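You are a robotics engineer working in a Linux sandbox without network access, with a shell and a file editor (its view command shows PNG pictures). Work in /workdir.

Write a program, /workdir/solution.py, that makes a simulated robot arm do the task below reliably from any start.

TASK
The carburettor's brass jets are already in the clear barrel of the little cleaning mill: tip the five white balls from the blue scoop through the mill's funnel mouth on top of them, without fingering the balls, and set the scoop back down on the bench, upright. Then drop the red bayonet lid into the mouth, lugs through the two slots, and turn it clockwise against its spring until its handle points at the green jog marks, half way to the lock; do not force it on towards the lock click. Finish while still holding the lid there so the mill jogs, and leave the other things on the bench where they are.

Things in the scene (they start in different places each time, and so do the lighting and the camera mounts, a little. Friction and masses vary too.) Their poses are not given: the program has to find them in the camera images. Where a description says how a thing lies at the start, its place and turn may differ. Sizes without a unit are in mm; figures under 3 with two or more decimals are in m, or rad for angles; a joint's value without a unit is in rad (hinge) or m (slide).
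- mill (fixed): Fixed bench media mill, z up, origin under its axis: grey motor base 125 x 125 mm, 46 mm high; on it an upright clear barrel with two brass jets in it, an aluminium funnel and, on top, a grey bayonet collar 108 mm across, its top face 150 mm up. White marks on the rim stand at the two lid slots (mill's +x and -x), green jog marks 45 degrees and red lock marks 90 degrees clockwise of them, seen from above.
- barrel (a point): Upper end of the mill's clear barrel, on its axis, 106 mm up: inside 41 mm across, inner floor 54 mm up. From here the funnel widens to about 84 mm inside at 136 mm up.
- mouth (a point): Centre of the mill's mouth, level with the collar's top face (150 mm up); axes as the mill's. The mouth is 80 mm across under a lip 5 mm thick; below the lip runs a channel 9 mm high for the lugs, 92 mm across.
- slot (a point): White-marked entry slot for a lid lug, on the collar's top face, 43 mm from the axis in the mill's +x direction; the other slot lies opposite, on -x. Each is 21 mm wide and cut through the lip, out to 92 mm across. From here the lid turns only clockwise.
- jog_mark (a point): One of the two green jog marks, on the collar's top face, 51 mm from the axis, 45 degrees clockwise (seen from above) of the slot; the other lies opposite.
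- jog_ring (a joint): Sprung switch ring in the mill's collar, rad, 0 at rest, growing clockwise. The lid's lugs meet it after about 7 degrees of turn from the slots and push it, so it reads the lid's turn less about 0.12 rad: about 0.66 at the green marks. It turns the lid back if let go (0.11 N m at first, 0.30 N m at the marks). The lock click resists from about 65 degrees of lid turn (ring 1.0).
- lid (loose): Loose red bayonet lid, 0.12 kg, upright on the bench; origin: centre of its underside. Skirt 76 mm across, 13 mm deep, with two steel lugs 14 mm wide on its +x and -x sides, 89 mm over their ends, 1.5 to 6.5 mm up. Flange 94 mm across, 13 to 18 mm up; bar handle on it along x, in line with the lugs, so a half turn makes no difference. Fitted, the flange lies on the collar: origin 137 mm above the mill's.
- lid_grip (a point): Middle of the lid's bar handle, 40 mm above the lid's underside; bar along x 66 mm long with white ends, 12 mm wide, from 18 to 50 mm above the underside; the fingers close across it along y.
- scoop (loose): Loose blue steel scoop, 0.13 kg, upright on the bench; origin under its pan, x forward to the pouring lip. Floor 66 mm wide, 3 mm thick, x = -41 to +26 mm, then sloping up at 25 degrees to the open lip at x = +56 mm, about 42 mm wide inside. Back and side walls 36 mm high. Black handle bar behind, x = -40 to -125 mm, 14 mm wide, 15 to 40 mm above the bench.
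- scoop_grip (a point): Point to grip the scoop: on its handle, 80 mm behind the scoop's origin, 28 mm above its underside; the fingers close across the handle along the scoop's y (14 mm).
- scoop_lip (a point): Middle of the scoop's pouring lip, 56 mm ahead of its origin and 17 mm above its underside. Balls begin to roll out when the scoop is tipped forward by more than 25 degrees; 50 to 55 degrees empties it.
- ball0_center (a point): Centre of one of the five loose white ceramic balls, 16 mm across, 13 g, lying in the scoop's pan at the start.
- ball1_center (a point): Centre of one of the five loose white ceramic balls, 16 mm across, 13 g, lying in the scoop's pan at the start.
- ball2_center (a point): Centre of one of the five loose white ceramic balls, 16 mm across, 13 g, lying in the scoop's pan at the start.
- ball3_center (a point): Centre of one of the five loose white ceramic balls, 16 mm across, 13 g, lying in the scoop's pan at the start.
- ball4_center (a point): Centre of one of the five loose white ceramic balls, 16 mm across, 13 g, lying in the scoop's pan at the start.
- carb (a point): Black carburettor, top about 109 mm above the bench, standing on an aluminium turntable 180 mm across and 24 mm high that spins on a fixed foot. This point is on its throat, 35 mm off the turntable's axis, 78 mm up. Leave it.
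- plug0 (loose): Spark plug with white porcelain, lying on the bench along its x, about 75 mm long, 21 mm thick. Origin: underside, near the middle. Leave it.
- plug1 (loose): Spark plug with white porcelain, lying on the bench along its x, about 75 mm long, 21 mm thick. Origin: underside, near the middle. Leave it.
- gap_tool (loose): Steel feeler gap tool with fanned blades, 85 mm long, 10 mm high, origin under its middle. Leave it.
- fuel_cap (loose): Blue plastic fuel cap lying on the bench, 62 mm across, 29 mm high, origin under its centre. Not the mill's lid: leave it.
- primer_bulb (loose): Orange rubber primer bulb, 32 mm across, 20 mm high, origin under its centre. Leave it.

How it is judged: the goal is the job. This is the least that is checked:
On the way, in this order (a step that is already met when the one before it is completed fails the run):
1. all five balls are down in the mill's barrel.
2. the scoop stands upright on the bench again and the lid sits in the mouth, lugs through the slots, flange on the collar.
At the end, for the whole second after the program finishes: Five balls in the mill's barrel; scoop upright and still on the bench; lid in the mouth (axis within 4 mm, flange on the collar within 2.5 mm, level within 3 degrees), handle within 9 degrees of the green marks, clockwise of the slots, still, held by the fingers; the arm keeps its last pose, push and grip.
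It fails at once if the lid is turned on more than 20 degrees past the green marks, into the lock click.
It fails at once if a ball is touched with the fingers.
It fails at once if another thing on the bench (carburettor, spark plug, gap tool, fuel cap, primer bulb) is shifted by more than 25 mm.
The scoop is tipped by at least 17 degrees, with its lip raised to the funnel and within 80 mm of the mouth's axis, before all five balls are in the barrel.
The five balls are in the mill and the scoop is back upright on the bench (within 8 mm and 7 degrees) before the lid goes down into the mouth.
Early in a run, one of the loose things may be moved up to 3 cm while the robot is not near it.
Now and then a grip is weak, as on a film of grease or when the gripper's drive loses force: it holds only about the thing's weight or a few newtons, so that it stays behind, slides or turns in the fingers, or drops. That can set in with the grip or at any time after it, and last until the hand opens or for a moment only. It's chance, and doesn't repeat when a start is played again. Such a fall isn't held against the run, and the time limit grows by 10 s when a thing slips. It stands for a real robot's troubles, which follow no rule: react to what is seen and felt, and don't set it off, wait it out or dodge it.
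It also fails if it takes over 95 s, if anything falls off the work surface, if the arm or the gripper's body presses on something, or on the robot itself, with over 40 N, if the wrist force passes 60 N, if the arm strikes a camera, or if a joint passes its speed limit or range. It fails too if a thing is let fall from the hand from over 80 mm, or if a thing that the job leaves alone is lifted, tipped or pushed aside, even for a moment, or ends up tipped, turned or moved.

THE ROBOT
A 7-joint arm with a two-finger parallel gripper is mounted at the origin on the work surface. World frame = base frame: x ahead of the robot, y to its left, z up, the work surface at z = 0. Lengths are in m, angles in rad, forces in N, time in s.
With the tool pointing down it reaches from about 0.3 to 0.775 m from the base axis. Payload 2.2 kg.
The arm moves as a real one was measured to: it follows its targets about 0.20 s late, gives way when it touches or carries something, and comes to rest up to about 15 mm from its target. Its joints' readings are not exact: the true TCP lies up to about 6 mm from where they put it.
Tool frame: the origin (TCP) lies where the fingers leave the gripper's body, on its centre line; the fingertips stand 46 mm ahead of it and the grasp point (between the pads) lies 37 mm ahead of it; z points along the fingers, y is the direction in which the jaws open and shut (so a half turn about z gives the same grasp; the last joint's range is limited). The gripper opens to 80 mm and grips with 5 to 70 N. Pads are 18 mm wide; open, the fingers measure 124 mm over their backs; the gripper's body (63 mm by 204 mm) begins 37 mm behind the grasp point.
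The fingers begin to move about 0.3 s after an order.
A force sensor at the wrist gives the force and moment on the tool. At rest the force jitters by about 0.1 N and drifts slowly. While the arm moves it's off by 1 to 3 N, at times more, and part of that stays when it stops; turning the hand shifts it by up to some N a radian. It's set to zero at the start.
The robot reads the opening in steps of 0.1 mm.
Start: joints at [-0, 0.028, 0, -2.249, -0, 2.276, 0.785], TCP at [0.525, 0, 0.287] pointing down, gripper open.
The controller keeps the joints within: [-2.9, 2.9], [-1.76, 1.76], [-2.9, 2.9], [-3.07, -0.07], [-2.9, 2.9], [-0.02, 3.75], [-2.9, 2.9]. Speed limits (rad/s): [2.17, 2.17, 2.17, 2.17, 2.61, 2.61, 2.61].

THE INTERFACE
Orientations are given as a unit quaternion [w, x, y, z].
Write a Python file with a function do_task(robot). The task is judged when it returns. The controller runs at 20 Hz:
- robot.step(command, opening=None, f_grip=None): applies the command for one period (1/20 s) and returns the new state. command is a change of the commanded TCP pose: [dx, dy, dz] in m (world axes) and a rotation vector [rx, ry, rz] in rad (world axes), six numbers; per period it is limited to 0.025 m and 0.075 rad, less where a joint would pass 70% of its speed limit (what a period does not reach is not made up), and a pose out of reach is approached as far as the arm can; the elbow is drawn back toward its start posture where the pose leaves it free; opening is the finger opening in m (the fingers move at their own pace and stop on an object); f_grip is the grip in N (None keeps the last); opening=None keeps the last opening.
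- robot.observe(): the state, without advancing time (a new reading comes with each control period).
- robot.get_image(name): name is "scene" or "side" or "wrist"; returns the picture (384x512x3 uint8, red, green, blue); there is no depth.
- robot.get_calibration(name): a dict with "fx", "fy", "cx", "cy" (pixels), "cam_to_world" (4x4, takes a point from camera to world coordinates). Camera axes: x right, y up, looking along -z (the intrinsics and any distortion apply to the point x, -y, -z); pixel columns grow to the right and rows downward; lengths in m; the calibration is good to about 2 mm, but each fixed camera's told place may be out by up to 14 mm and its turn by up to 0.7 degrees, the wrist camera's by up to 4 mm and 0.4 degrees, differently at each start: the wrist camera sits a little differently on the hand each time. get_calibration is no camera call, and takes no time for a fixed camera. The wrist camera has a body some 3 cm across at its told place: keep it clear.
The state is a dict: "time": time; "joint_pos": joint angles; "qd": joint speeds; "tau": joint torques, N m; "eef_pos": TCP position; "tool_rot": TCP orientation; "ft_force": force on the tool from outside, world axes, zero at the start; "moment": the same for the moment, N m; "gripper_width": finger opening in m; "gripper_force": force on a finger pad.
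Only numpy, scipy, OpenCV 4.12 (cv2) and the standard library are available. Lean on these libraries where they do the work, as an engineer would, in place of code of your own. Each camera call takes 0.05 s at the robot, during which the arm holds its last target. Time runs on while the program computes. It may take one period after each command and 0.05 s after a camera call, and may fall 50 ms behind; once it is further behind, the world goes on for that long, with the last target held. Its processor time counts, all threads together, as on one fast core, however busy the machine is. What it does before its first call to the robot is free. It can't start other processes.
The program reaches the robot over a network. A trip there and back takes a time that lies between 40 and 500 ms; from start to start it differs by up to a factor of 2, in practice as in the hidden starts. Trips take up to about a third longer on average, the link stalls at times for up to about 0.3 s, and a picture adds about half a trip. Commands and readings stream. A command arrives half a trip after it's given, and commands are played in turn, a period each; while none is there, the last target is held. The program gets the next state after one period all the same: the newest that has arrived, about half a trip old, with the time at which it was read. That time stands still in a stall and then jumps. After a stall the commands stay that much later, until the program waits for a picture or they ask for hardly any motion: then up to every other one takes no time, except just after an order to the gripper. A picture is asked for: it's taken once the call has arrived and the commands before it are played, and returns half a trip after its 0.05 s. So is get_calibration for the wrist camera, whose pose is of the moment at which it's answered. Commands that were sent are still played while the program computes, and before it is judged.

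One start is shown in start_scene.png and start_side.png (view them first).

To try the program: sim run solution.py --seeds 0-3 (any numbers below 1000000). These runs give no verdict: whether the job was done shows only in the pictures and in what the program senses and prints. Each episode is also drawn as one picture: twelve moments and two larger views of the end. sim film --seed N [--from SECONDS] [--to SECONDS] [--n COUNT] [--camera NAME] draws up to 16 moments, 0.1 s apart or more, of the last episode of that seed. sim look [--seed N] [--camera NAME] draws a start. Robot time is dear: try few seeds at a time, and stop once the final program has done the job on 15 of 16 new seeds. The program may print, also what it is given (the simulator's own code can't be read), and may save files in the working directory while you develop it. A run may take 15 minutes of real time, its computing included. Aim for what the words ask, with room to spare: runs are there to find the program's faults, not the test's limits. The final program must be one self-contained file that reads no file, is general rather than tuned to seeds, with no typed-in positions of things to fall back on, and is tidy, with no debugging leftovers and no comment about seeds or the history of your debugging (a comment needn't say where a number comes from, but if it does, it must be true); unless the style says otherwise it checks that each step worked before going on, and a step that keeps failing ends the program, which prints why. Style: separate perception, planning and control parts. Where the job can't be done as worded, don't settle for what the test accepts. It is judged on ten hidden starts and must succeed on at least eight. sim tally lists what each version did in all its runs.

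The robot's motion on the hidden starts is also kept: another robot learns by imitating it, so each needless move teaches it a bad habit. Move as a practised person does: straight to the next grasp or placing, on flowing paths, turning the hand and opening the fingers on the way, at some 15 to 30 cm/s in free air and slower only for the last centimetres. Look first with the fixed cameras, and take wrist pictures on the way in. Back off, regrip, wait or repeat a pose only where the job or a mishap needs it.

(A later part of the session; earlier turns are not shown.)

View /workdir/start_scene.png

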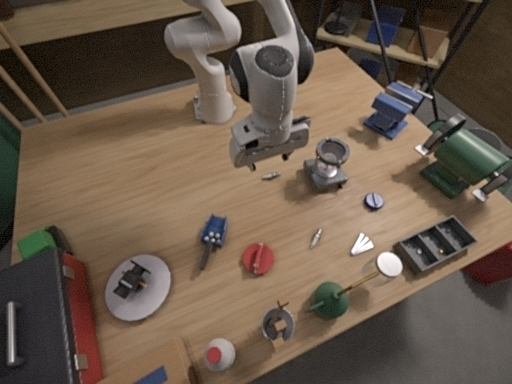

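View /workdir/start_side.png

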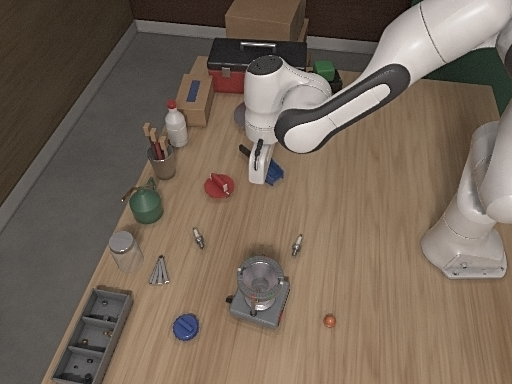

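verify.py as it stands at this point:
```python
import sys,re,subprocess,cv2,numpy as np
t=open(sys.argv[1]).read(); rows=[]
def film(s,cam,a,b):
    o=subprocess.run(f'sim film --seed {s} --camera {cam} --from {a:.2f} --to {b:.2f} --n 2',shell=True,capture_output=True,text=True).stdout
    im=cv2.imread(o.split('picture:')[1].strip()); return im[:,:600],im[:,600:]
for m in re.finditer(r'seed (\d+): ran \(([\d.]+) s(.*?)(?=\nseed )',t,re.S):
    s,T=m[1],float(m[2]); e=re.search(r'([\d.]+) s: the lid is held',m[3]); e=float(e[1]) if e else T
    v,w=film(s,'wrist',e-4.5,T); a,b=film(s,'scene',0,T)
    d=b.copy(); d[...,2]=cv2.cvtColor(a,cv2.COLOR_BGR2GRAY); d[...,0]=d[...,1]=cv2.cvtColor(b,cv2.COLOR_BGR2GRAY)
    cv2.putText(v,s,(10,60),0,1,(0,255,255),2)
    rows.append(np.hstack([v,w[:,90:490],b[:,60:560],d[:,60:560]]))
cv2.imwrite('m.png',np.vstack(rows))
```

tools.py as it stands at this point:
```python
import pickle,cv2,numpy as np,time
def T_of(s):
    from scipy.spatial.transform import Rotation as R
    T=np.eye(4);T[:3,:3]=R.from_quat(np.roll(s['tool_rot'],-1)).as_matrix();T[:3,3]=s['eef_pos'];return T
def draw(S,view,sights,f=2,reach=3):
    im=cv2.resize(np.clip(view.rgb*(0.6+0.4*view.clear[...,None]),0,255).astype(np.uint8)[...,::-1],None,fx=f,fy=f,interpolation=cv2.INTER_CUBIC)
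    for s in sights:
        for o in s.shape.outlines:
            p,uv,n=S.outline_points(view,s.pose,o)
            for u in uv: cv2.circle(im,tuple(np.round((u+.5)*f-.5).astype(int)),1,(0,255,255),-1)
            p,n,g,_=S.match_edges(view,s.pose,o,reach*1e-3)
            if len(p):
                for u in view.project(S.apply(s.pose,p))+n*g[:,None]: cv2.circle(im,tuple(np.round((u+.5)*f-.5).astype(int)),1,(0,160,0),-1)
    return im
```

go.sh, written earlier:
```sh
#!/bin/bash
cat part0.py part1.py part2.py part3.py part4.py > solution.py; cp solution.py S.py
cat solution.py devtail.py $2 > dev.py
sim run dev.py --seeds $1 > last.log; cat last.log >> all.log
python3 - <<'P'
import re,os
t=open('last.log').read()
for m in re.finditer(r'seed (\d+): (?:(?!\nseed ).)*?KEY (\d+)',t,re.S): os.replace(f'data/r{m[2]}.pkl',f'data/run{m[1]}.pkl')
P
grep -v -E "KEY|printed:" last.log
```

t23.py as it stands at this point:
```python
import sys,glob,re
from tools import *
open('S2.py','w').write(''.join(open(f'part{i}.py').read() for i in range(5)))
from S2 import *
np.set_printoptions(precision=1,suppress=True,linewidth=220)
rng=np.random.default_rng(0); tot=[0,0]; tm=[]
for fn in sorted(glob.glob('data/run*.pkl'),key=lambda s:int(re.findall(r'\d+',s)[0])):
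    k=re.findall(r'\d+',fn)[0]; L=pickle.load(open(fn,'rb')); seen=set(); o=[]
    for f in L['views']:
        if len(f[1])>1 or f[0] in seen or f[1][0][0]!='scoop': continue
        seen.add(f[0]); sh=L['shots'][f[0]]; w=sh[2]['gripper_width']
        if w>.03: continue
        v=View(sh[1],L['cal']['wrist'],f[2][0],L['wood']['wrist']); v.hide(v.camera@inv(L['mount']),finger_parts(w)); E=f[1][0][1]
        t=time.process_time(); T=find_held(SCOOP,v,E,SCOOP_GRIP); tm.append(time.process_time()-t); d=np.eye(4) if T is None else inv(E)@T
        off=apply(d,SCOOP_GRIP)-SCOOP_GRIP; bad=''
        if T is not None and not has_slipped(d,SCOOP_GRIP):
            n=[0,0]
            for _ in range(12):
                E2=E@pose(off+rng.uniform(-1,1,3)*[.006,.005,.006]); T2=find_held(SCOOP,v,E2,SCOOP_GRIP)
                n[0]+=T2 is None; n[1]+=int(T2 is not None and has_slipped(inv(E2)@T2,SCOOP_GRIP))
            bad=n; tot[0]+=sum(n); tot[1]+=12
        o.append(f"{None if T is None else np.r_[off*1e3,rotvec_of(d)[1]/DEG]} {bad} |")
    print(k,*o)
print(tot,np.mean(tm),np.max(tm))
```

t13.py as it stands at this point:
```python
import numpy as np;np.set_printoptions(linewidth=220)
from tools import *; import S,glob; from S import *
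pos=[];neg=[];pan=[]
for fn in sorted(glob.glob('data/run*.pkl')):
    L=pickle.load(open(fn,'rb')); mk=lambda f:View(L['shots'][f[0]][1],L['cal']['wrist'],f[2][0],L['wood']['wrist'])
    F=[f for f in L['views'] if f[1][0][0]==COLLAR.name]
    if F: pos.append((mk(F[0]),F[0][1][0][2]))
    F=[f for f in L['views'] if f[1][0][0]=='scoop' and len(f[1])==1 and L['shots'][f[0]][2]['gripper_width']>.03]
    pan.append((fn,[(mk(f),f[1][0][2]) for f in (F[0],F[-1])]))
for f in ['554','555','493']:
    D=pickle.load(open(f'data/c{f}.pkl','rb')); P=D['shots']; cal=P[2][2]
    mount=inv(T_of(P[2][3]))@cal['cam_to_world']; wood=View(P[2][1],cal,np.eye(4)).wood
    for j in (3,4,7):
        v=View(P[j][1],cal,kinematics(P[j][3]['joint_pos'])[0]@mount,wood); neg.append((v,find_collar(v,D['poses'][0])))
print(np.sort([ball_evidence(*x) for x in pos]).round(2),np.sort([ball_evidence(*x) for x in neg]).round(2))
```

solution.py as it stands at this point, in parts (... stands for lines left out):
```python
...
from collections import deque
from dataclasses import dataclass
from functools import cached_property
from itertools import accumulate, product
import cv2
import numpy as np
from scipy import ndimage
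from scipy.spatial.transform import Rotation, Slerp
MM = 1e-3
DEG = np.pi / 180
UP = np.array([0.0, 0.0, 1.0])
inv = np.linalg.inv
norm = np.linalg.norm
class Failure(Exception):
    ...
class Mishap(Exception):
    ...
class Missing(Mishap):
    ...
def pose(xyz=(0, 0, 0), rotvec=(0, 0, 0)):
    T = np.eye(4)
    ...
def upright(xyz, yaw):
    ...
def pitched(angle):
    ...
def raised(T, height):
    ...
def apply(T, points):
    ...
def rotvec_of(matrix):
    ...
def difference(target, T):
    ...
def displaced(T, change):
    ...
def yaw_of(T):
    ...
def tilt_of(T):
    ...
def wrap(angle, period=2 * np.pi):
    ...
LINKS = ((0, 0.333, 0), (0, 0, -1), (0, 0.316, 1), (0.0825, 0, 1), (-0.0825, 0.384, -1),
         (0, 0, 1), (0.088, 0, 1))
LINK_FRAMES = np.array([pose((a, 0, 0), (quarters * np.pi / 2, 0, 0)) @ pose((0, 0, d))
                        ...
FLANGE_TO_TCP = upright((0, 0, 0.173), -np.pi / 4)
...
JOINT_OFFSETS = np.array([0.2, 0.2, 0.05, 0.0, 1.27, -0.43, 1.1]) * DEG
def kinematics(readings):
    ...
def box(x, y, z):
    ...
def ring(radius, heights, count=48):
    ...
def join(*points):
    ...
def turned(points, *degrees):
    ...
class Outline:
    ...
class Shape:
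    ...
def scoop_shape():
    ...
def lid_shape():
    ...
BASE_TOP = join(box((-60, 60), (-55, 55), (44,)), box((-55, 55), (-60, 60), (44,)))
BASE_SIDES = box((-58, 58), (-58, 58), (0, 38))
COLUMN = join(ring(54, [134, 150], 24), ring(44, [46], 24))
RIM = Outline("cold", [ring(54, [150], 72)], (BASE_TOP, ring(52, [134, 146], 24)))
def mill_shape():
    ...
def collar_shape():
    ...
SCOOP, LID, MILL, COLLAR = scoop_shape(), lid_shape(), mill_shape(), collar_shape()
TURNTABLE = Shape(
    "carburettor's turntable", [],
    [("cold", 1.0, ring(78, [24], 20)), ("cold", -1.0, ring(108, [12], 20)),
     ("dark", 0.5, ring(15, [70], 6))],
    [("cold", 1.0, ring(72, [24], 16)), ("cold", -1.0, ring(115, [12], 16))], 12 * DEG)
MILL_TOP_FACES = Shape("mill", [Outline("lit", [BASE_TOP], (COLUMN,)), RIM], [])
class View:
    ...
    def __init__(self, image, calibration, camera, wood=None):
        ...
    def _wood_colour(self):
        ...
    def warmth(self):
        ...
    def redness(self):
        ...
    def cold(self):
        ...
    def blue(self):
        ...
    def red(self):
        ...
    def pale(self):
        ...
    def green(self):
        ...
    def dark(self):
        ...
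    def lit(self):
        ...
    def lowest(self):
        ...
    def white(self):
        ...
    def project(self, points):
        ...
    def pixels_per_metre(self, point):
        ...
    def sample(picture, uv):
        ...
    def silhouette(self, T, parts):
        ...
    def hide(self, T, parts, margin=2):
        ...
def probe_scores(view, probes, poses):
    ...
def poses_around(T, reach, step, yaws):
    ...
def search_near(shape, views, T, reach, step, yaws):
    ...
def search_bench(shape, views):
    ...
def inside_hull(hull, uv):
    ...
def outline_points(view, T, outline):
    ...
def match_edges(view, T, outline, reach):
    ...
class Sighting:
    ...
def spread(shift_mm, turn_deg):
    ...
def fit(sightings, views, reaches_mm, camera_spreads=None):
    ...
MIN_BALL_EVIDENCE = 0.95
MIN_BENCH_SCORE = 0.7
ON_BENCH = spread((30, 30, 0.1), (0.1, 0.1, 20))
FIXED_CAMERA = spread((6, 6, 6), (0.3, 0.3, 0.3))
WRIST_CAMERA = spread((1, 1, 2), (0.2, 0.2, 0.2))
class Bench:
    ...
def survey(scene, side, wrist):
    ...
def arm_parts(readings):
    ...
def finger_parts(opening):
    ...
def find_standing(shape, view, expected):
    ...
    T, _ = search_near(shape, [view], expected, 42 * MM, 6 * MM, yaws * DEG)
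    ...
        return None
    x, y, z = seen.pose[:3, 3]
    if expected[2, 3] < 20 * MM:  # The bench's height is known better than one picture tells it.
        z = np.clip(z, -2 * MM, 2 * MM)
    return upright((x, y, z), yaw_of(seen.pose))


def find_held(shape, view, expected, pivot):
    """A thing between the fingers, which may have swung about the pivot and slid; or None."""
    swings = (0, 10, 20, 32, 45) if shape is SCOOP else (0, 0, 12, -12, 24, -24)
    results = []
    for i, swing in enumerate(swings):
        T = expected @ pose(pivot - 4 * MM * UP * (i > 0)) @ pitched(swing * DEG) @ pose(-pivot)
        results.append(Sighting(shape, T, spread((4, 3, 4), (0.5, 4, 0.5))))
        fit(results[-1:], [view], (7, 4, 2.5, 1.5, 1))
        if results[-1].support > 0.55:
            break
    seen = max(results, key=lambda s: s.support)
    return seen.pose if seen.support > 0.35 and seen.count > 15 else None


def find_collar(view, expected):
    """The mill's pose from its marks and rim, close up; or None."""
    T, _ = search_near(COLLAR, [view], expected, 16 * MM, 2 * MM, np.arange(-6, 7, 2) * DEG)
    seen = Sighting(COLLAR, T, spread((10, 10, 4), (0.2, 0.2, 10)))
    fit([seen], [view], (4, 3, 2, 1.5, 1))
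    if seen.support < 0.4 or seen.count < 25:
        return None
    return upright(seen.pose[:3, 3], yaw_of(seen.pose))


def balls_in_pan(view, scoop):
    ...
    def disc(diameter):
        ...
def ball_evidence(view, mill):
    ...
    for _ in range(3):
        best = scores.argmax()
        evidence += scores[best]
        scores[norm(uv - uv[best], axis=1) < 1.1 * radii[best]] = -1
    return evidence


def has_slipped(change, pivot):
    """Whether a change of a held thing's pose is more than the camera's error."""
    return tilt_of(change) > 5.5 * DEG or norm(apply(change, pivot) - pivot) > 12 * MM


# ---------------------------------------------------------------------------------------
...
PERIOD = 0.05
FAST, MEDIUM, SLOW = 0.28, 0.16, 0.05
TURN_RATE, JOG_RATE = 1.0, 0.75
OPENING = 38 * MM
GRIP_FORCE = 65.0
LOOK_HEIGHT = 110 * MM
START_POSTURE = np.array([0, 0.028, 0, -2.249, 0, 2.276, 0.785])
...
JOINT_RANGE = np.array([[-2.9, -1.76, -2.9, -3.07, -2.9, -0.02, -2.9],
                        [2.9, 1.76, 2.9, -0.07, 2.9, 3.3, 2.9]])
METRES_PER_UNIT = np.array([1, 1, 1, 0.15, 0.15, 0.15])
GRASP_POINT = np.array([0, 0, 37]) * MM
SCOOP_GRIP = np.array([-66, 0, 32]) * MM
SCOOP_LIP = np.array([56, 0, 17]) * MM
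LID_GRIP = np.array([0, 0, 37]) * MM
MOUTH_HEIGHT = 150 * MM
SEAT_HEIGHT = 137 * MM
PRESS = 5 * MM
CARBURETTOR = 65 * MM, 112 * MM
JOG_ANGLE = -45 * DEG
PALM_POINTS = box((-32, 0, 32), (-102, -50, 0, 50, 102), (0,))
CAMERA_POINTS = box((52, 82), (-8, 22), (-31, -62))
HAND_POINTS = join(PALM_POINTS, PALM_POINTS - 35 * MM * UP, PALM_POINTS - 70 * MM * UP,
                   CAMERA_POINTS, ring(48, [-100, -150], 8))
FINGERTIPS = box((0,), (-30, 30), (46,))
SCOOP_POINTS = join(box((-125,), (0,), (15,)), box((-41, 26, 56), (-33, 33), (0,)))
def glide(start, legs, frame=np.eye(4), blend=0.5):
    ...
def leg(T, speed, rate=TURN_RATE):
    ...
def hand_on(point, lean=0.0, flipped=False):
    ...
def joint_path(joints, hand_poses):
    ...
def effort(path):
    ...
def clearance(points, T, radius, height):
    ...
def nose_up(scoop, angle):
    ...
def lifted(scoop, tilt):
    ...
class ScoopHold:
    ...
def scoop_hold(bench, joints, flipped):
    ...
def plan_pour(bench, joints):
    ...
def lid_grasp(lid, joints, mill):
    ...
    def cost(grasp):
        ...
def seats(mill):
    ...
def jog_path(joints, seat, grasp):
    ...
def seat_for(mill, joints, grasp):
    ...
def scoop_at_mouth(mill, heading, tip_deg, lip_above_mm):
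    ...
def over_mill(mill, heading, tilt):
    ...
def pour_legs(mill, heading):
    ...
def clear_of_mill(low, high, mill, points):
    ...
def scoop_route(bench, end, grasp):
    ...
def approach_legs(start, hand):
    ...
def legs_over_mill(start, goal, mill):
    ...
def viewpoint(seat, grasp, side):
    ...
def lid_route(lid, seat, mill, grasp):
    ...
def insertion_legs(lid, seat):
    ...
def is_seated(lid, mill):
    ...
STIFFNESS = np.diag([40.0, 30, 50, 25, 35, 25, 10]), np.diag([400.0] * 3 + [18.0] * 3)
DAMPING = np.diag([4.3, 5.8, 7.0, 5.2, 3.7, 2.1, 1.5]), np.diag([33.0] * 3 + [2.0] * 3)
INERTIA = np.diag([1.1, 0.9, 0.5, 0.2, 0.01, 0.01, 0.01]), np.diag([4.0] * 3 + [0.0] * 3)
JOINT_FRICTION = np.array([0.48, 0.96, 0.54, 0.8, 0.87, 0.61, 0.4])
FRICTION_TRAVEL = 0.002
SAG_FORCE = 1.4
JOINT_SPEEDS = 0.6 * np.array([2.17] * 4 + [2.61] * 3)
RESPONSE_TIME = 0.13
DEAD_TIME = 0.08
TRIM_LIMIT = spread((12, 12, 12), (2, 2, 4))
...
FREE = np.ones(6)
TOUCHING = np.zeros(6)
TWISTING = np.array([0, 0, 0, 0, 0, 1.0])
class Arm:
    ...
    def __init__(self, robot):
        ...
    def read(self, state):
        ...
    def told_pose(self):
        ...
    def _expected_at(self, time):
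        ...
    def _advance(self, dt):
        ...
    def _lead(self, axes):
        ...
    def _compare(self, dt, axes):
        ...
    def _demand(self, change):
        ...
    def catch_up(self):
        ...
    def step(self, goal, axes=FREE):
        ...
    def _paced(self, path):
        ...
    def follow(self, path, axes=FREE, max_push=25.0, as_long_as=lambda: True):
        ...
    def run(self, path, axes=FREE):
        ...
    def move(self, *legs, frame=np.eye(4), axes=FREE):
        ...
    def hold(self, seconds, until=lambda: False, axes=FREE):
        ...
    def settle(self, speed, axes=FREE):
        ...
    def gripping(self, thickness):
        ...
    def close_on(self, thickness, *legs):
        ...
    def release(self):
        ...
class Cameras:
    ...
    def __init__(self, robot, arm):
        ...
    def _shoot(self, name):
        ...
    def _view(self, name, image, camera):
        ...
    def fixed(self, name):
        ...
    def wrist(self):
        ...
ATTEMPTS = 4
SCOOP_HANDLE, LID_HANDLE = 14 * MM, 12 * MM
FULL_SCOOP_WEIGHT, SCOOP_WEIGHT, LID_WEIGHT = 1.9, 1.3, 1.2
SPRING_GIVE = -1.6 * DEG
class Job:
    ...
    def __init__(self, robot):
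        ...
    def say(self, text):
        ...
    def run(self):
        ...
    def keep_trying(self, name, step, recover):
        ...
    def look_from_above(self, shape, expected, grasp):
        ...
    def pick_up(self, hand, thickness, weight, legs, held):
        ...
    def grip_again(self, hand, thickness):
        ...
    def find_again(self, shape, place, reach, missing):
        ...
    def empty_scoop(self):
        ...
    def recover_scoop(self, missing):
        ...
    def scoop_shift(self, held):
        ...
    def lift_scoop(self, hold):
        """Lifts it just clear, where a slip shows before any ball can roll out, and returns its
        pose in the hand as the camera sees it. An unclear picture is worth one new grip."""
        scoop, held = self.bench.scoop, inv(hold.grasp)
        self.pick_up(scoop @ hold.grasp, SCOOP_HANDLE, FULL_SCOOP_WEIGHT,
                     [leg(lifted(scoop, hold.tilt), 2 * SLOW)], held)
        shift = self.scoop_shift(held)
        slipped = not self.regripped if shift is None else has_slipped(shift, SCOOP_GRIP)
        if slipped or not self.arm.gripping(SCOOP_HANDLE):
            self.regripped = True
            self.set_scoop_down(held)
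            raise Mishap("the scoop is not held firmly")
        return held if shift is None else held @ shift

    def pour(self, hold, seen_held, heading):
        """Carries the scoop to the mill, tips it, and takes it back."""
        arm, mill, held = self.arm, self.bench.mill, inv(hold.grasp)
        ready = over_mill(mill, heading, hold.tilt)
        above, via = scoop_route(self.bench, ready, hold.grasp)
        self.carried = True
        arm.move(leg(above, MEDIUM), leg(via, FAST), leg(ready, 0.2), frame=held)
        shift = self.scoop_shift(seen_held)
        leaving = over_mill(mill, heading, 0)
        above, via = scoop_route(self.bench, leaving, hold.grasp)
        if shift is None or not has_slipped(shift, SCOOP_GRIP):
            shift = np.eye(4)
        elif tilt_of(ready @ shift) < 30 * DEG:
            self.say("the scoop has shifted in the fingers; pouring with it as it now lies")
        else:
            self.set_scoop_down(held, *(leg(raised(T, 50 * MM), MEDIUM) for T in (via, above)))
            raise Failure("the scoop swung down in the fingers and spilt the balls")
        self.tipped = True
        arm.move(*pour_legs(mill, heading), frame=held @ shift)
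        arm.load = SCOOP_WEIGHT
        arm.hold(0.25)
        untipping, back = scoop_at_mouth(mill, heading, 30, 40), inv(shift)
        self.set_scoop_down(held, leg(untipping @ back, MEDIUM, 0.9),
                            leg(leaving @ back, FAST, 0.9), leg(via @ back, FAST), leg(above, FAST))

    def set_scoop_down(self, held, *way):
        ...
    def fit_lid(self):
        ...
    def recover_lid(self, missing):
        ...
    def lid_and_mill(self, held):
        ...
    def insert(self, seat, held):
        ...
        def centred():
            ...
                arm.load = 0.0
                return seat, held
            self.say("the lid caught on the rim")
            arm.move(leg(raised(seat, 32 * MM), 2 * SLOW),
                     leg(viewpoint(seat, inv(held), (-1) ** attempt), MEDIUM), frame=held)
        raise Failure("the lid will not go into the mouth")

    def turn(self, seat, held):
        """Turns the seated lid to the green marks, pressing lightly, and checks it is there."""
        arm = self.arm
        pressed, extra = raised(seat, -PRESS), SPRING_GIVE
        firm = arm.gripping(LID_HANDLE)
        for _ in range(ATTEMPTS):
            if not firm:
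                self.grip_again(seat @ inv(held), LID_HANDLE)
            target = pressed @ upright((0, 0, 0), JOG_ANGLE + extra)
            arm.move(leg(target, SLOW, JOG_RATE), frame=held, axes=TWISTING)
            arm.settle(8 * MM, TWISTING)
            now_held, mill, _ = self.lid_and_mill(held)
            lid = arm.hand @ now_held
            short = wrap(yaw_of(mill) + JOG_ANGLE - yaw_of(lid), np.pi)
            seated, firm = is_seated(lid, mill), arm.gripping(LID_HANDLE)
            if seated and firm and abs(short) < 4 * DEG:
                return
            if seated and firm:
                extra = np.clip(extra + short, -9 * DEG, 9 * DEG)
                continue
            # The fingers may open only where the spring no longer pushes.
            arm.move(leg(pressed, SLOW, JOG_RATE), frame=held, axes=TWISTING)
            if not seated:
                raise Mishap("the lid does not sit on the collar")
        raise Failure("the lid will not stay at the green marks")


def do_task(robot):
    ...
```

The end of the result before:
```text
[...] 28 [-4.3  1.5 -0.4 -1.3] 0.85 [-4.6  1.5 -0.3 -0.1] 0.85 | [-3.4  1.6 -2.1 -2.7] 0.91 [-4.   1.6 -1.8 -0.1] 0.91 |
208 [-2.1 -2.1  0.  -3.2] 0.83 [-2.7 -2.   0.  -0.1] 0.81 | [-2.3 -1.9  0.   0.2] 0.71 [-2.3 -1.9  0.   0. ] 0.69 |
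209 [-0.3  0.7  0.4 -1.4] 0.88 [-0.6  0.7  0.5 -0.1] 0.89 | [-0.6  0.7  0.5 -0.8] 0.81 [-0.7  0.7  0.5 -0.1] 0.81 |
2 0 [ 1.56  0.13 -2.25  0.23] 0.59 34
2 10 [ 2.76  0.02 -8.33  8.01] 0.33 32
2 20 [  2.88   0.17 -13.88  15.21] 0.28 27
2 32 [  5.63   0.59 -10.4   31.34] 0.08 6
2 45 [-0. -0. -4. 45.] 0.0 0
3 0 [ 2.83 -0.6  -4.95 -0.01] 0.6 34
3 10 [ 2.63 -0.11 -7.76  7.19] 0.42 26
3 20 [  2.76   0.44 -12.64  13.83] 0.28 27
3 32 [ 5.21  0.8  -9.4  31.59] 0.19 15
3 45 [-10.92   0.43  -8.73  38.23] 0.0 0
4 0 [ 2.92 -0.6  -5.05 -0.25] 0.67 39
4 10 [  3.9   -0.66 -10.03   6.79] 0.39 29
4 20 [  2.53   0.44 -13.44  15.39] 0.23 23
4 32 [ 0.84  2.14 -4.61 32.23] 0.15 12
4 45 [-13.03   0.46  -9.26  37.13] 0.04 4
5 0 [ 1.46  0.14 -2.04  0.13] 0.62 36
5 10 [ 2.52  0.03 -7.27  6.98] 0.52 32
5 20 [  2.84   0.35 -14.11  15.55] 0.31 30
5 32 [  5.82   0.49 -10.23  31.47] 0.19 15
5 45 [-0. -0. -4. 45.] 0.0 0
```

```bash
cd /workdir && cp solution.py bak/solution_v3.py && python3 - <<'P'
s=open('part1.py').read()
old=s[s.index('def find_held'):s.index('def find_collar')]
new='''def find_held(shape, view, expected, pivot):
    """A thing between the fingers, or None. It may have swung about the pivot, but as a small
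    swing hardly changes the outline, that is believed only if it fits clearly better."""
    def fitted(swing_deg, give_deg):
        T = expected @ pose(pivot) @ pitched(swing_deg * DEG) @ pose(-pivot)
        sighting = Sighting(shape, T, spread((4, 3, 4), (0.5, give_deg, 0.5)))
        fit([sighting], [view], (7, 4, 2.5, 1.5, 1))
        return sighting

    seen = fitted(0, 0.3)
    if seen.support < 0.72:
        swings = (6, 14, 22, 33, 45) if shape is SCOOP else (0, 12, -12, 24, -24)
        swung = max((fitted(swing, 4) for swing in swings), key=lambda s: s.support)
        if swung.support > seen.support + 0.1:
            seen = swung
    return seen.pose if seen.support > 0.33 and seen.count > 15 else None


'''
open('part1.py','w').write(s.replace(old,new))
P
sed -i 's/\[.006,.005,.006\]/[.005,.004,.005]/; s/E2=E@pose/v=View(np.clip(cv2.GaussianBlur(sh[1],(0,0),rng.uniform(.1,1))+rng.normal(0,3,sh[1].shape),0,255),L["cal"]["wrist"],f[2][0],L["wood"]["wrist"]); v.hide(v.camera@inv(L["mount"]),finger_parts(w)); E2=E@pose/' t23.py; python3 t23.py; cat part[0-4].py > S.py; python3 t24.py | grep -o -E "^[0-9]+|H [^ ]+" | tr '\n' ' '
```

```text
0 [-3.2  2.4 -0.7  0. ] [0, 0] | [-2.7  2.2 -1.9 -0. ] [0, 0] |
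1 [-0.3  2.3  0.4  3.5] [0, 0] | [-0.4  2.3  1.6  4.9] [0, 0] |
2 [-1.5 -0.9 -0.1  0.1] [0, 0] | [-1.5 -0.7  0.   0.1] [0, 0] |
3 [-4.1  1.1  0.9 -0. ] [0, 0] | [-3.7  1.2  0.3  0. ] [0, 0] |
4 [ 0.5 -0.3 -1.8  0.4] [0, 0] | [ 0.5 -0.3 -1.8  0.2] [0, 0] |
5 [ 0.1 -0.9 -0.8  0. ] [0, 0] | [-0.1 -1.2 -0.9  0.1] [0, 0] |
6 [ 3.  -1.6  1.7  0.2] [0, 0] | [ 2.9 -1.5  1.6 -0. ] [0, 0] |
7 [ 1.4 -1.2 -1.7 -0. ] [0, 0] | [ 1.1 -0.9 -1.4 -0. ] [0, 0] |
8 [ 0.8  1.3  8.3 -0.1] [0, 0] | [ 0.9  1.3  8.4 -0.1] [0, 0] |
9 [-2.6 -2.   3.9 -0.3] [0, 0] | [-2.6 -2.   3.9 -0.3] [0, 0] |
11 [-3.4  1.9  0.4  0. ] [0, 0] | [-3.3  1.6 -0.1 -0. ] [0, 0] |
12 [-1.3 -0.2  0.2 -0. ] [0, 0] | [-1.2 -0.1  0.6  0.1] [0, 0] |
13 [ 2.8 -1.9  0.9  0.1] [0, 0] | [ 2.9 -1.9  0.9 -0. ] [0, 0] |
14 [ 2.2 -1.2  1.9 -0.1] [0, 0] | [ 2.3 -1.3  1.9 -0. ] [0, 0] |
15 [ 5.2  2.9  0.2 15. ]  | [-0.5  2.9  0.7 -0. ] [0, 0] | [-0.4  3.2  1.1  0.1] [0, 0] |
16 [ 0.5 -0.5  4.1  4.3] [0, 0] | [-0.3  0.5  2.4  4. ] [0, 0] |
17 [ 0.4 -0.9 -1.1 -0. ] [0, 0] | [-4.7 -3.4  4.1 42.7]  |
19 [-1.2  1.6  1.3  0.1] [0, 0] | [-2.7  1.6 -1.8 37.5]  | [1.6 1.7 4.4 0.1] [0, 0] | [ 1.5  1.7  4.3 -0. ] [0, 0] |
24 [-0.5 -3.9 -4.9 -0. ] [0, 0] | [-0.8 -3.7 -4.5 -0. ] [0, 0] |
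25 [ 1.6 -2.6 -2.1 -0. ] [0, 0] | [ 1.2 -2.7 -1.4 -0.1] [0, 0] |
26 [3.4 0.2 2.6 1. ] [0, 0] | [ 3.4  0.3  1.7 -0. ] [0, 0] |
27 [ 1.4 -2.3 -0.4  0.1] [0, 0] | [ 1.5 -2.4 -1.2  7.1]  |
28 [ 0.2 -2.3 -1.  21.3]  | [ 0.6 -3.3 -3.6  0. ] [0, 0] | [ 0.5 -3.4 -3.4  0. ] [0, 0] |
105 [-2.4  3.9  0.9  0. ] [0, 0] |
106 [1.3 1.7 2.6 0. ] [0, 0] | [1.8 1.5 1.6 0. ] [0, 0] |
208 [ 2.9 -2.   3.  -0.2] [0, 0] | [ 0.1 -0.1  0.1  0.1] [0, 0] |
209 [ 1.2 -0.7  0.6  0. ] [0, 0] | [-0.5 -1.1  4.1  0.1] [0, 0] |
[0, 624] 0.05278534484210545 0.132544051
0 H 0.4,0.1,0.0/0.83 H 0.4,-0.0,-0.1/0.77 1 H 0.2,0.0,0.0/0.88 H 0.0,-0.1,0.0/0.91 2 H 0.5,0.1,0.1/0.86 H 0.1,-0.1,0.0/0.63 3 H 0.2,0.0,0.0/0.81 H 0.1,0.0,0.0/0.80 4 H 0.7,-0.1,0.1/0.82 H 0.5,-0.1,-0.1/0.67 5 H 0.2,0.1,0.0/0.74 H 0.2,0.0,0.0/0.81 6 H 0.7,0.2,0.1/0.86 H 0.8,-0.0,-0.1/0.76 7 H 0.0,-0.1,0.0/0.78 H 0.0,0.0,-0.0/0.81 8 H 0.4,0.0,0.1/0.93 H 0.2,-0.1,-0.0/0.81 9 H 0.4,0.1,0.0/0.87 H 0.3,0.1,-0.1/0.71 11 H 0.6,0.2,-0.0/0.92 H 0.2,0.1,0.0/0.86 12 H 0.4,-0.1,-0.0/0.82 H 0.3,-0.0,-0.0/0.81 13 H 0.6,-0.0,0.0/0.85 H 1.2,0.1,-0.1/0.62 H 0.5,0.1,-0.1/0.86 14 H 0.4,-0.1,-0.0/0.80 H 0.1,-0.0,0.0/0.77 15 16 H 0.2,0.1,0.0/0.91 H 0.1,0.0,0.0/0.33 H 0.1,0.0,0.0/0.75 17 19 H 0.5,-0.2,0.1/0.86 24 H 0.1,0.0,-0.0/0.84 H 0.3,0.1,0.0/0.86 25 H 0.6,-0.0,0.1/0.87 H 0.5,-0.0,0.0/0.73 26 H 0.6,0.1,0.0/0.84 H 0.3,-0.1,0.0/0.82 27 H 0.3,0.0,0.0/0.88 H 0.1,0.0,0.0/0.92 H 0.3,0.0,0.0/0.94 28 H 0.6,0.0,0.1/0.85 H 0.5,0.1,0.0/0.90 105 106 208 H 1.0,0.0,0.1/0.81 H 1.1,-0.2,-0.2/0.72 209 H 0.5,0.1,0.1/0.89 H 0.2,-0.0,-0.0/0.81
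```

```bash
cd /workdir && python3 - <<'P'
s=open('part1.py').read()
old=s[s.index('def has_slipped'):]
new='''def has_slipped(change, pivot, tolerance):
    """Whether a change of a held thing's pose is more than the camera's error."""
    return tilt_of(change) > tolerance or norm(apply(change, pivot) - pivot) > 12 * MM


'''
open('part1.py','w').write(s.replace(old,new))
s=open('part4.py').read()
s=s.replace('''        slipped = not self.regripped if shift is None else has_slipped(shift, SCOOP_GRIP)
''','''        slipped = not self.regripped if shift is None else has_slipped(shift, SCOOP_GRIP, 7 * DEG)
''').replace('not has_slipped(shift, SCOOP_GRIP):','not has_slipped(shift, SCOOP_GRIP, 5 * DEG):')
old='''            now_held, mill, _ = self.lid_and_mill(held)
            lid = arm.hand @ now_held
            short = wrap(yaw_of(mill) + JOG_ANGLE - yaw_of(lid), np.pi)
            seated, firm = is_seated(lid, mill), arm.gripping(LID_HANDLE)
'''
new='''            seated, short = self.check_lid(held) if arm.gripping(LID_HANDLE) else (True, 0.0)
            firm = arm.gripping(LID_HANDLE)
'''
assert old in s; s=s.replace(old,new)
s=s.replace('''    def turn(self''','''    def check_lid(self, held):
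        """Whether the lid sits on the collar, and the turn from it to the green marks."""
        held, mill, _ = self.lid_and_mill(held)
        lid = self.arm.hand @ held
        return is_seated(lid, mill), wrap(yaw_of(mill) + JOG_ANGLE - yaw_of(lid), np.pi)

    def turn(self''')
open('part4.py','w').write(s)
P
cat part[0-4].py > solution.py; awk 'length>100' solution.py; grep -n has_slipped solution.py; md5sum solution.py; sim run solution.py --seeds 300-303 | tee final6.log && python3 verify.py final6.log
```

View /workdir/m.png

```text
629:def has_slipped(change, pivot, tolerance):
1248:        slipped = not self.regripped if shift is None else has_slipped(shift, SCOOP_GRIP, 7 * DEG)
1265:        if shift is None or not has_slipped(shift, SCOOP_GRIP, 5 * DEG):
3226d7c9d40b4a63b6db612132647ac9  solution.py
seed 300: ran (31.24 s, 0.39 s of it while the program computed)
  peaks (forces smoothed over 0.04 s; joint_speed as a share of its limit): {'wrist_N': 9.26, 'joint_speed': 0.35}
  printed:
     18.3 s: the scoop is empty and back on the bench
     29.9 s: the lid is held at the green marks
seed 301: ran (23.79 s, 0.47 s of it while the program computed)
  peaks (forces smoothed over 0.04 s; joint_speed as a share of its limit): {'wrist_N': 2.92, 'joint_speed': 0.37}
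  printed:
     15.8 s: the scoop is empty and back on the bench
    Stopped: the balls are not in the barrel.
seed 302: ran (29.75 s, 0.5 s of it while the program computed)
  peaks (forces smoothed over 0.04 s; joint_speed as a share of its limit): {'wrist_N': 9.22, 'joint_speed': 0.49}
  printed:
     17.4 s: the scoop is empty and back on the bench
     28.4 s: the lid is held at the green marks
seed 303: ran (28.46 s, 0.43 s of it while the program computed)
  peaks (forces smoothed over 0.04 s; joint_speed as a share of its limit): {'wrist_N': 8.59, 'joint_speed': 0.52}
  printed:
     15.9 s: the scoop is empty and back on the bench
     27.1 s: the lid is held at the green marks
seed 300 drawn, picture: /workdir/pics/film_84_300.png
seed 301 drawn, picture: /workdir/pics/film_84_301.png
seed 302 drawn, picture: /workdir/pics/film_84_302.png
seed 303 drawn, picture: /workdir/pics/film_84_303.png
4 run
```

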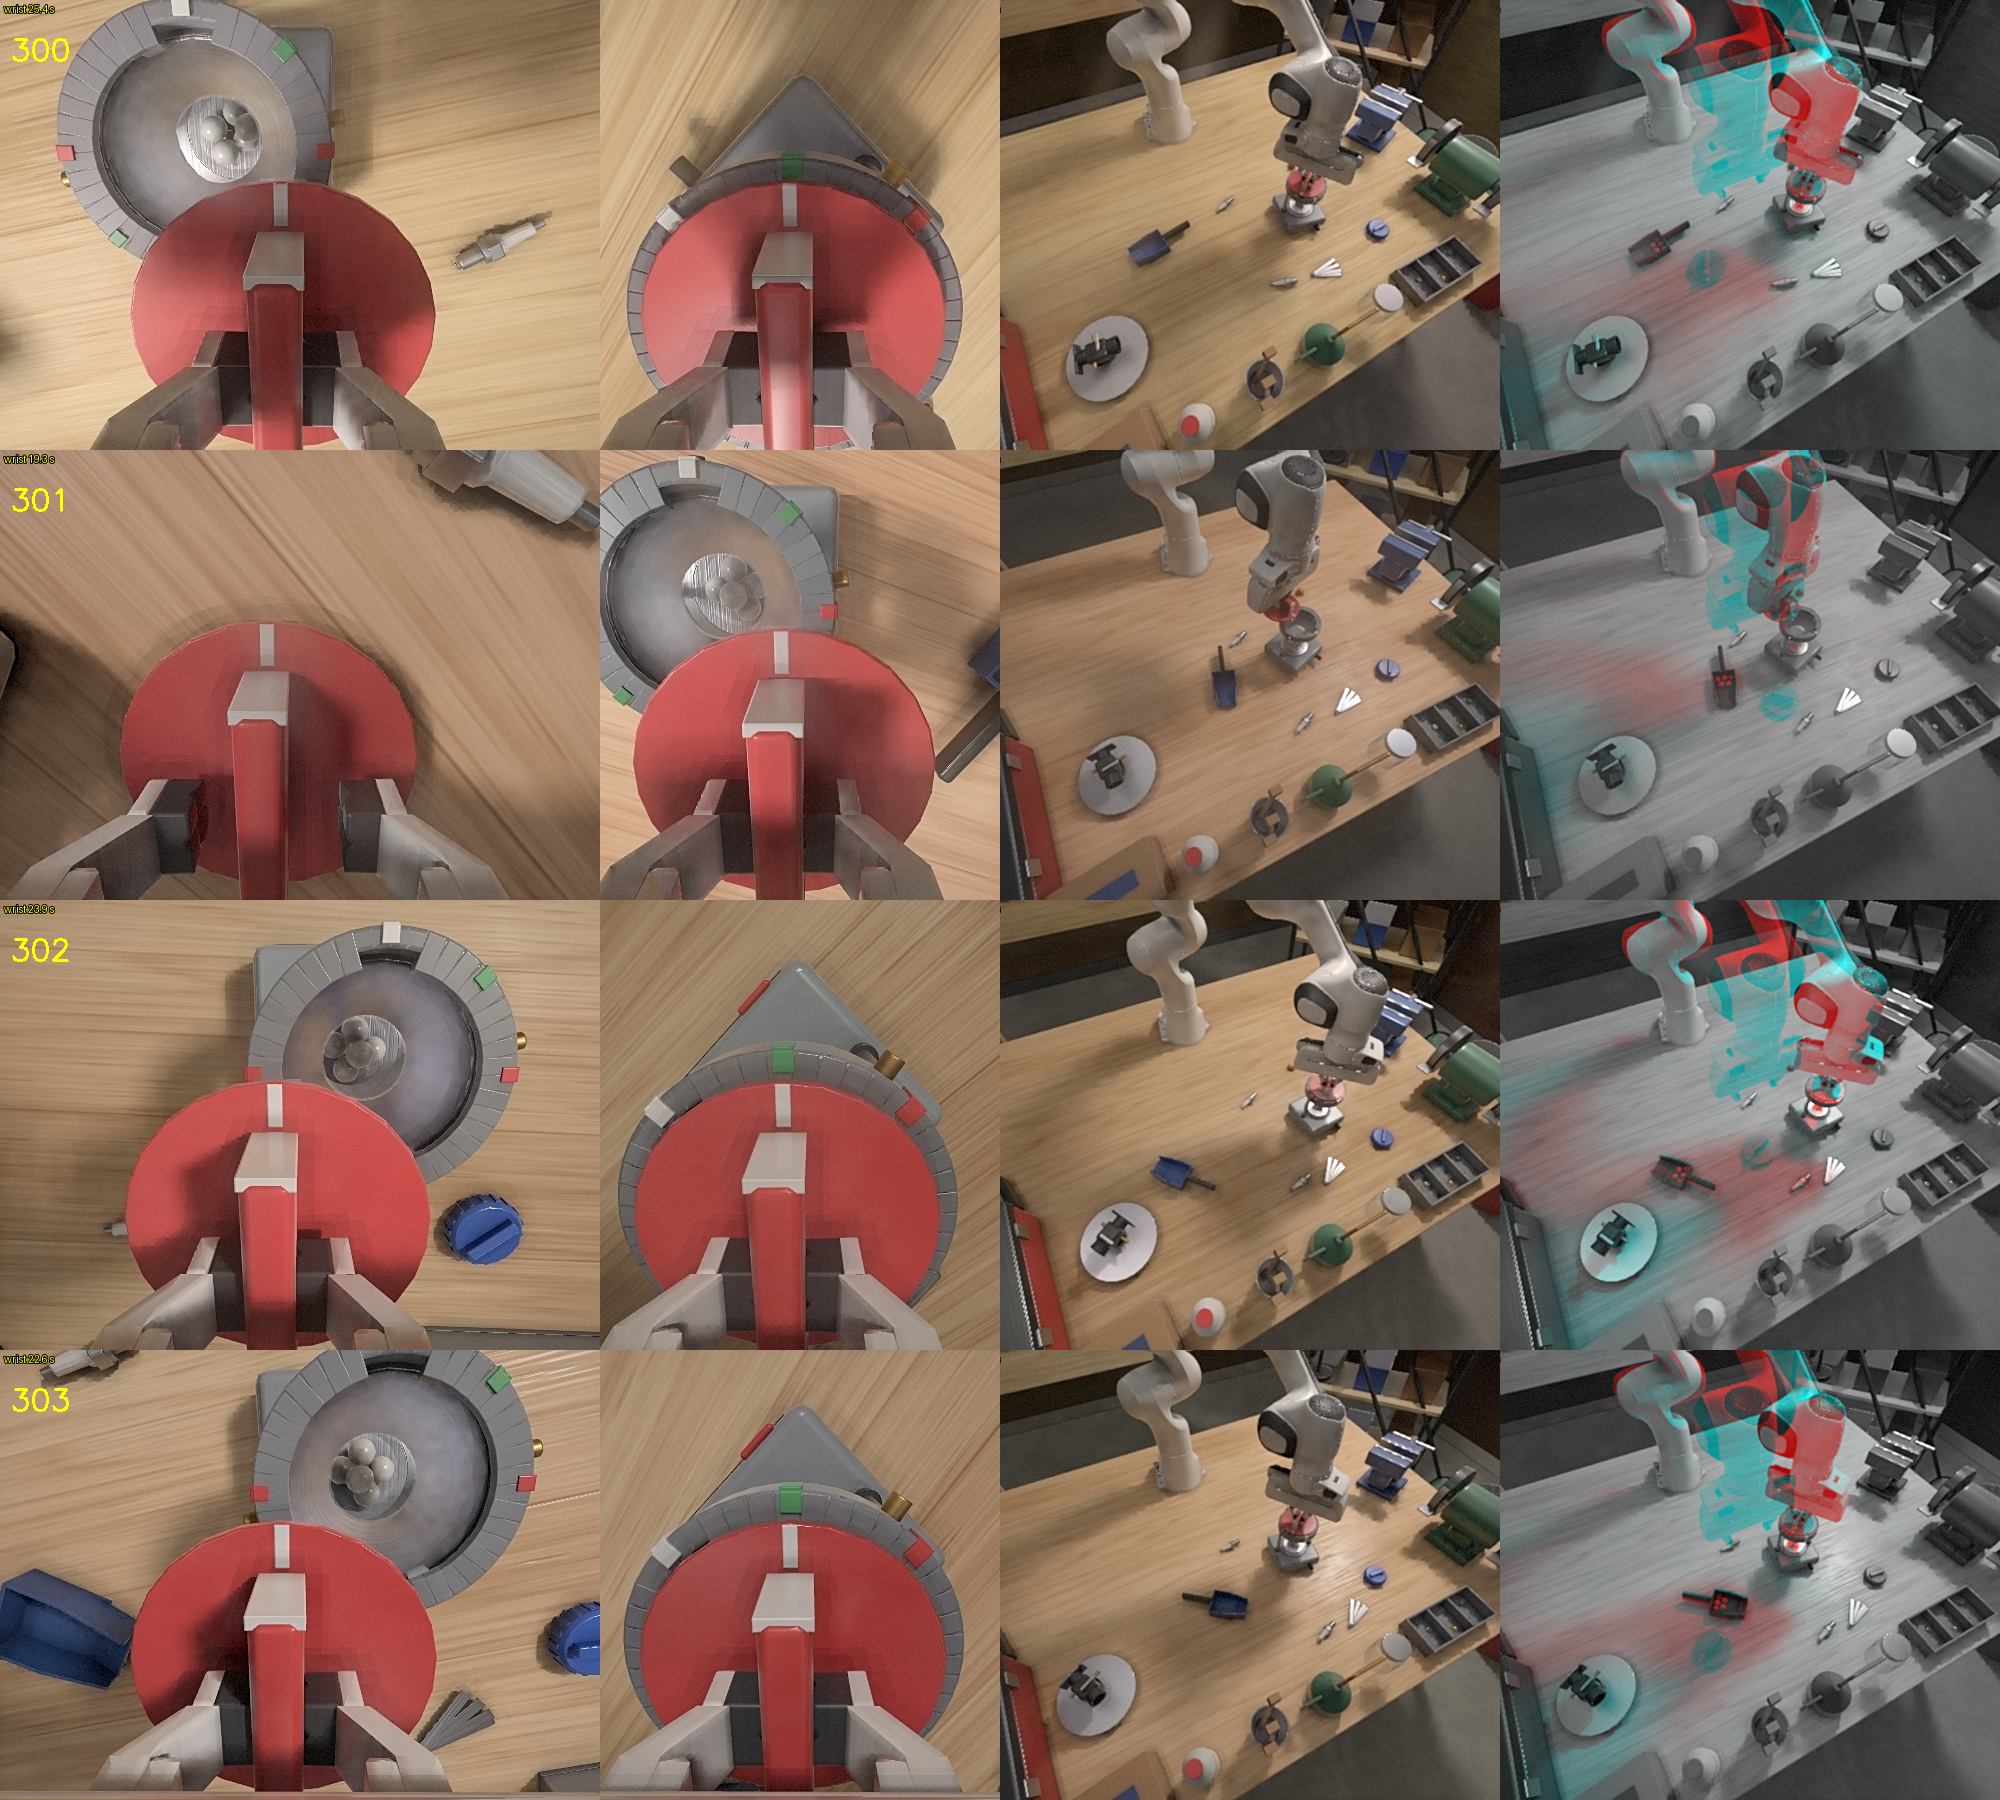

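```bash
cd /workdir && cat > f8.py <<'P'
_be2=ball_evidence
def ball_evidence(v,m): _be2(v,m); raise Failure('dev stop')
P
cat f8.py > f9.py; echo "Job.empty_scoop=lambda s: None" >> f9.py
./go.sh 301 f8.py; ./go.sh 40-42 f9.py
cat > t27.py <<'P'
import glob,re
from tools import *; from S import *
ims=[]
for fn in sorted(glob.glob('data/run*.pkl'),key=lambda s:int(re.findall(r'\d+',s)[0])):
    k=re.findall(r'\d+',fn)[0]; L=pickle.load(open(fn,'rb'))
    f=[f for f in L['views'] if f[1][0][0]==COLLAR.name]
    if not f: continue
    f=f[0]; im=L['shots'][f[0]][1]; v=View(im,L['cal']['wrist'],f[2][0],L['wood']['wrist']); M=f[1][0][2]
    m=v.silhouette(M,[ring(18.5,[106])])*v.silhouette(M,[ring(20,[56])]); px=v.pixels_per_metre(apply(M,.057*UP))*MM
    y=(v.g-v.b)/v.total; y=y-np.median(y[m>0])
    a=[np.sum((y>t)*m)/px**2 for t in (.04,.06,.08)]
    print(k,'%.2f'%ball_evidence(v,M),np.round(a))
    c=v.project(apply(M,.066*UP)); p=cv2.resize(cv2.getRectSubPix(im,(96,96),tuple(c)),(220,220),interpolation=cv2.INTER_CUBIC)[...,::-1].copy(); cv2.putText(p,k,(3,18),0,.6,(0,255,255),2); ims.append(p)
while len(ims)%8: ims.append(ims[0]*0)
cv2.imwrite('m.png',np.vstack([np.hstack(ims[i:i+8]) for i in range(0,len(ims),8)]))
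P
python3 t27.py
```

View /workdir/m.png

```text
seed 301: ran (24.18 s, 0.4 s of it while the program computed)
  peaks (forces smoothed over 0.04 s; joint_speed as a share of its limit): {'wrist_N': 2.93, 'joint_speed': 0.37}
           # 4.4 close_on [ 0.4 -0.4  0.1  0.6  0.6 -0.5]
           # held scoop [ 0.3  0.4  0.7 -0.  -0.1  0.6] [(0.87, 136)]
           # held scoop [-0.  -0.  -0.1 -0.2 -0.   0.1] [(0.95, 148)]
     15.8 s: the scoop is empty and back on the bench
           # 19.7 close_on [ 0.8 -1.4  1.9 -9.3 -0.5  2.5]
           # held lid [-1.3  0.5 -0.9  0.2 -0.1  0.3] [(0.88, 132)]
           # collar [-3.1  1.   0.6  0.  -0.   0.2] 0.84 204
           # balls 1.33
    Stopped: dev stop.
seed 301 drawn, picture: /workdir/pics/film_85_301.png
1 run
seed 40: ran (9.36 s, 0.61 s of it while the program computed)
  peaks (forces smoothed over 0.04 s; joint_speed as a share of its limit): {'wrist_N': 2.16, 'joint_speed': 0.39}
      0.6 s: the scoop is empty and back on the bench
           # 4.8 close_on [-0.6 -0.2  0.3  3.4  1.3 -1. ]
           # held lid [-0.   2.4 -0.2  0.1 -0.1  0.1] [(0.82, 125)]
           # collar [ 2.  -1.  -2.  -0.   0.  -0.1] 0.86 204
           # balls 0.69
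    Stopped: dev stop.
seed 41: ran (9.91 s, 0.62 s of it while the program computed)
  peaks (forces smoothed over 0.04 s; joint_speed as a share of its limit): {'wrist_N': 2.32, 'joint_speed': 0.43}
      0.9 s: the scoop is empty and back on the bench
           # 4.9 close_on [ 2.5 -0.2 -0.2 -0.2 -0.4 -0.4]
           # held lid [-1.  -0.2  2.4  0.  -0.1  0.4] [(0.85, 131)]
           # collar [ 1.9  2.3  3.6  0.  -0.  -1.2] 0.8 183
           # balls 0.99
    Stopped: dev stop.
seed 42: ran (8.98 s, 0.35 s of it while the program computed)
  peaks (forces smoothed over 0.04 s; joint_speed as a share of its limit): {'wrist_N': 1.91, 'joint_speed': 0.35}
      0.6 s: the scoop is empty and back on the bench
           # 4.4 close_on [-0.3 -0.4  0.5 -4.8  0.6  1. ]
           # held lid [-1.5  1.6  2.4 -0.1 -0.1  0. ] [(0.87, 132)]
           # collar [-2.7  4.8  1.2 -0.   0.  -0.1] 0.79 190
           # balls 0.77
    Stopped: dev stop.
seed 40 drawn, picture: /workdir/pics/film_88_40.png
seed 41 drawn, picture: /workdir/pics/film_88_41.png
seed 42 drawn, picture: /workdir/pics/film_88_42.png
3 run
0 1.31 [41. 30. 18.]
1 1.83 [15.  0.  0.]
2 1.52 [0. 0. 0.]
3 1.68 [36. 24. 14.]
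4 1.30 [12.  1.  0.]
5 1.42 [32. 22. 17.]
6 1.89 [38. 26. 21.]
7 1.53 [67. 37. 20.]
8 1.28 [14.  9.  6.]
9 1.80 [1. 0. 0.]
11 1.66 [21. 13.  6.]
12 1.82 [18. 11.  7.]
13 1.36 [2. 0. 0.]
14 1.36 [0. 0. 0.]
16 1.50 [50. 28.  8.]
19 0.65 [142. 114.  88.]
24 1.50 [14. 10.  5.]
25 1.54 [57. 40. 29.]
26 1.39 [29. 23. 17.]
27 2.08 [19. 13.  8.]
28 1.85 [23. 13.  8.]
40 0.70 [142. 113.  73.]
41 0.98 [122.  93.  69.]
42 0.74 [112.  79.  35.]
208 1.60 [4. 0. 0.]
209 1.67 [41. 29. 20.]
301 1.33 [0. 0. 0.]
```

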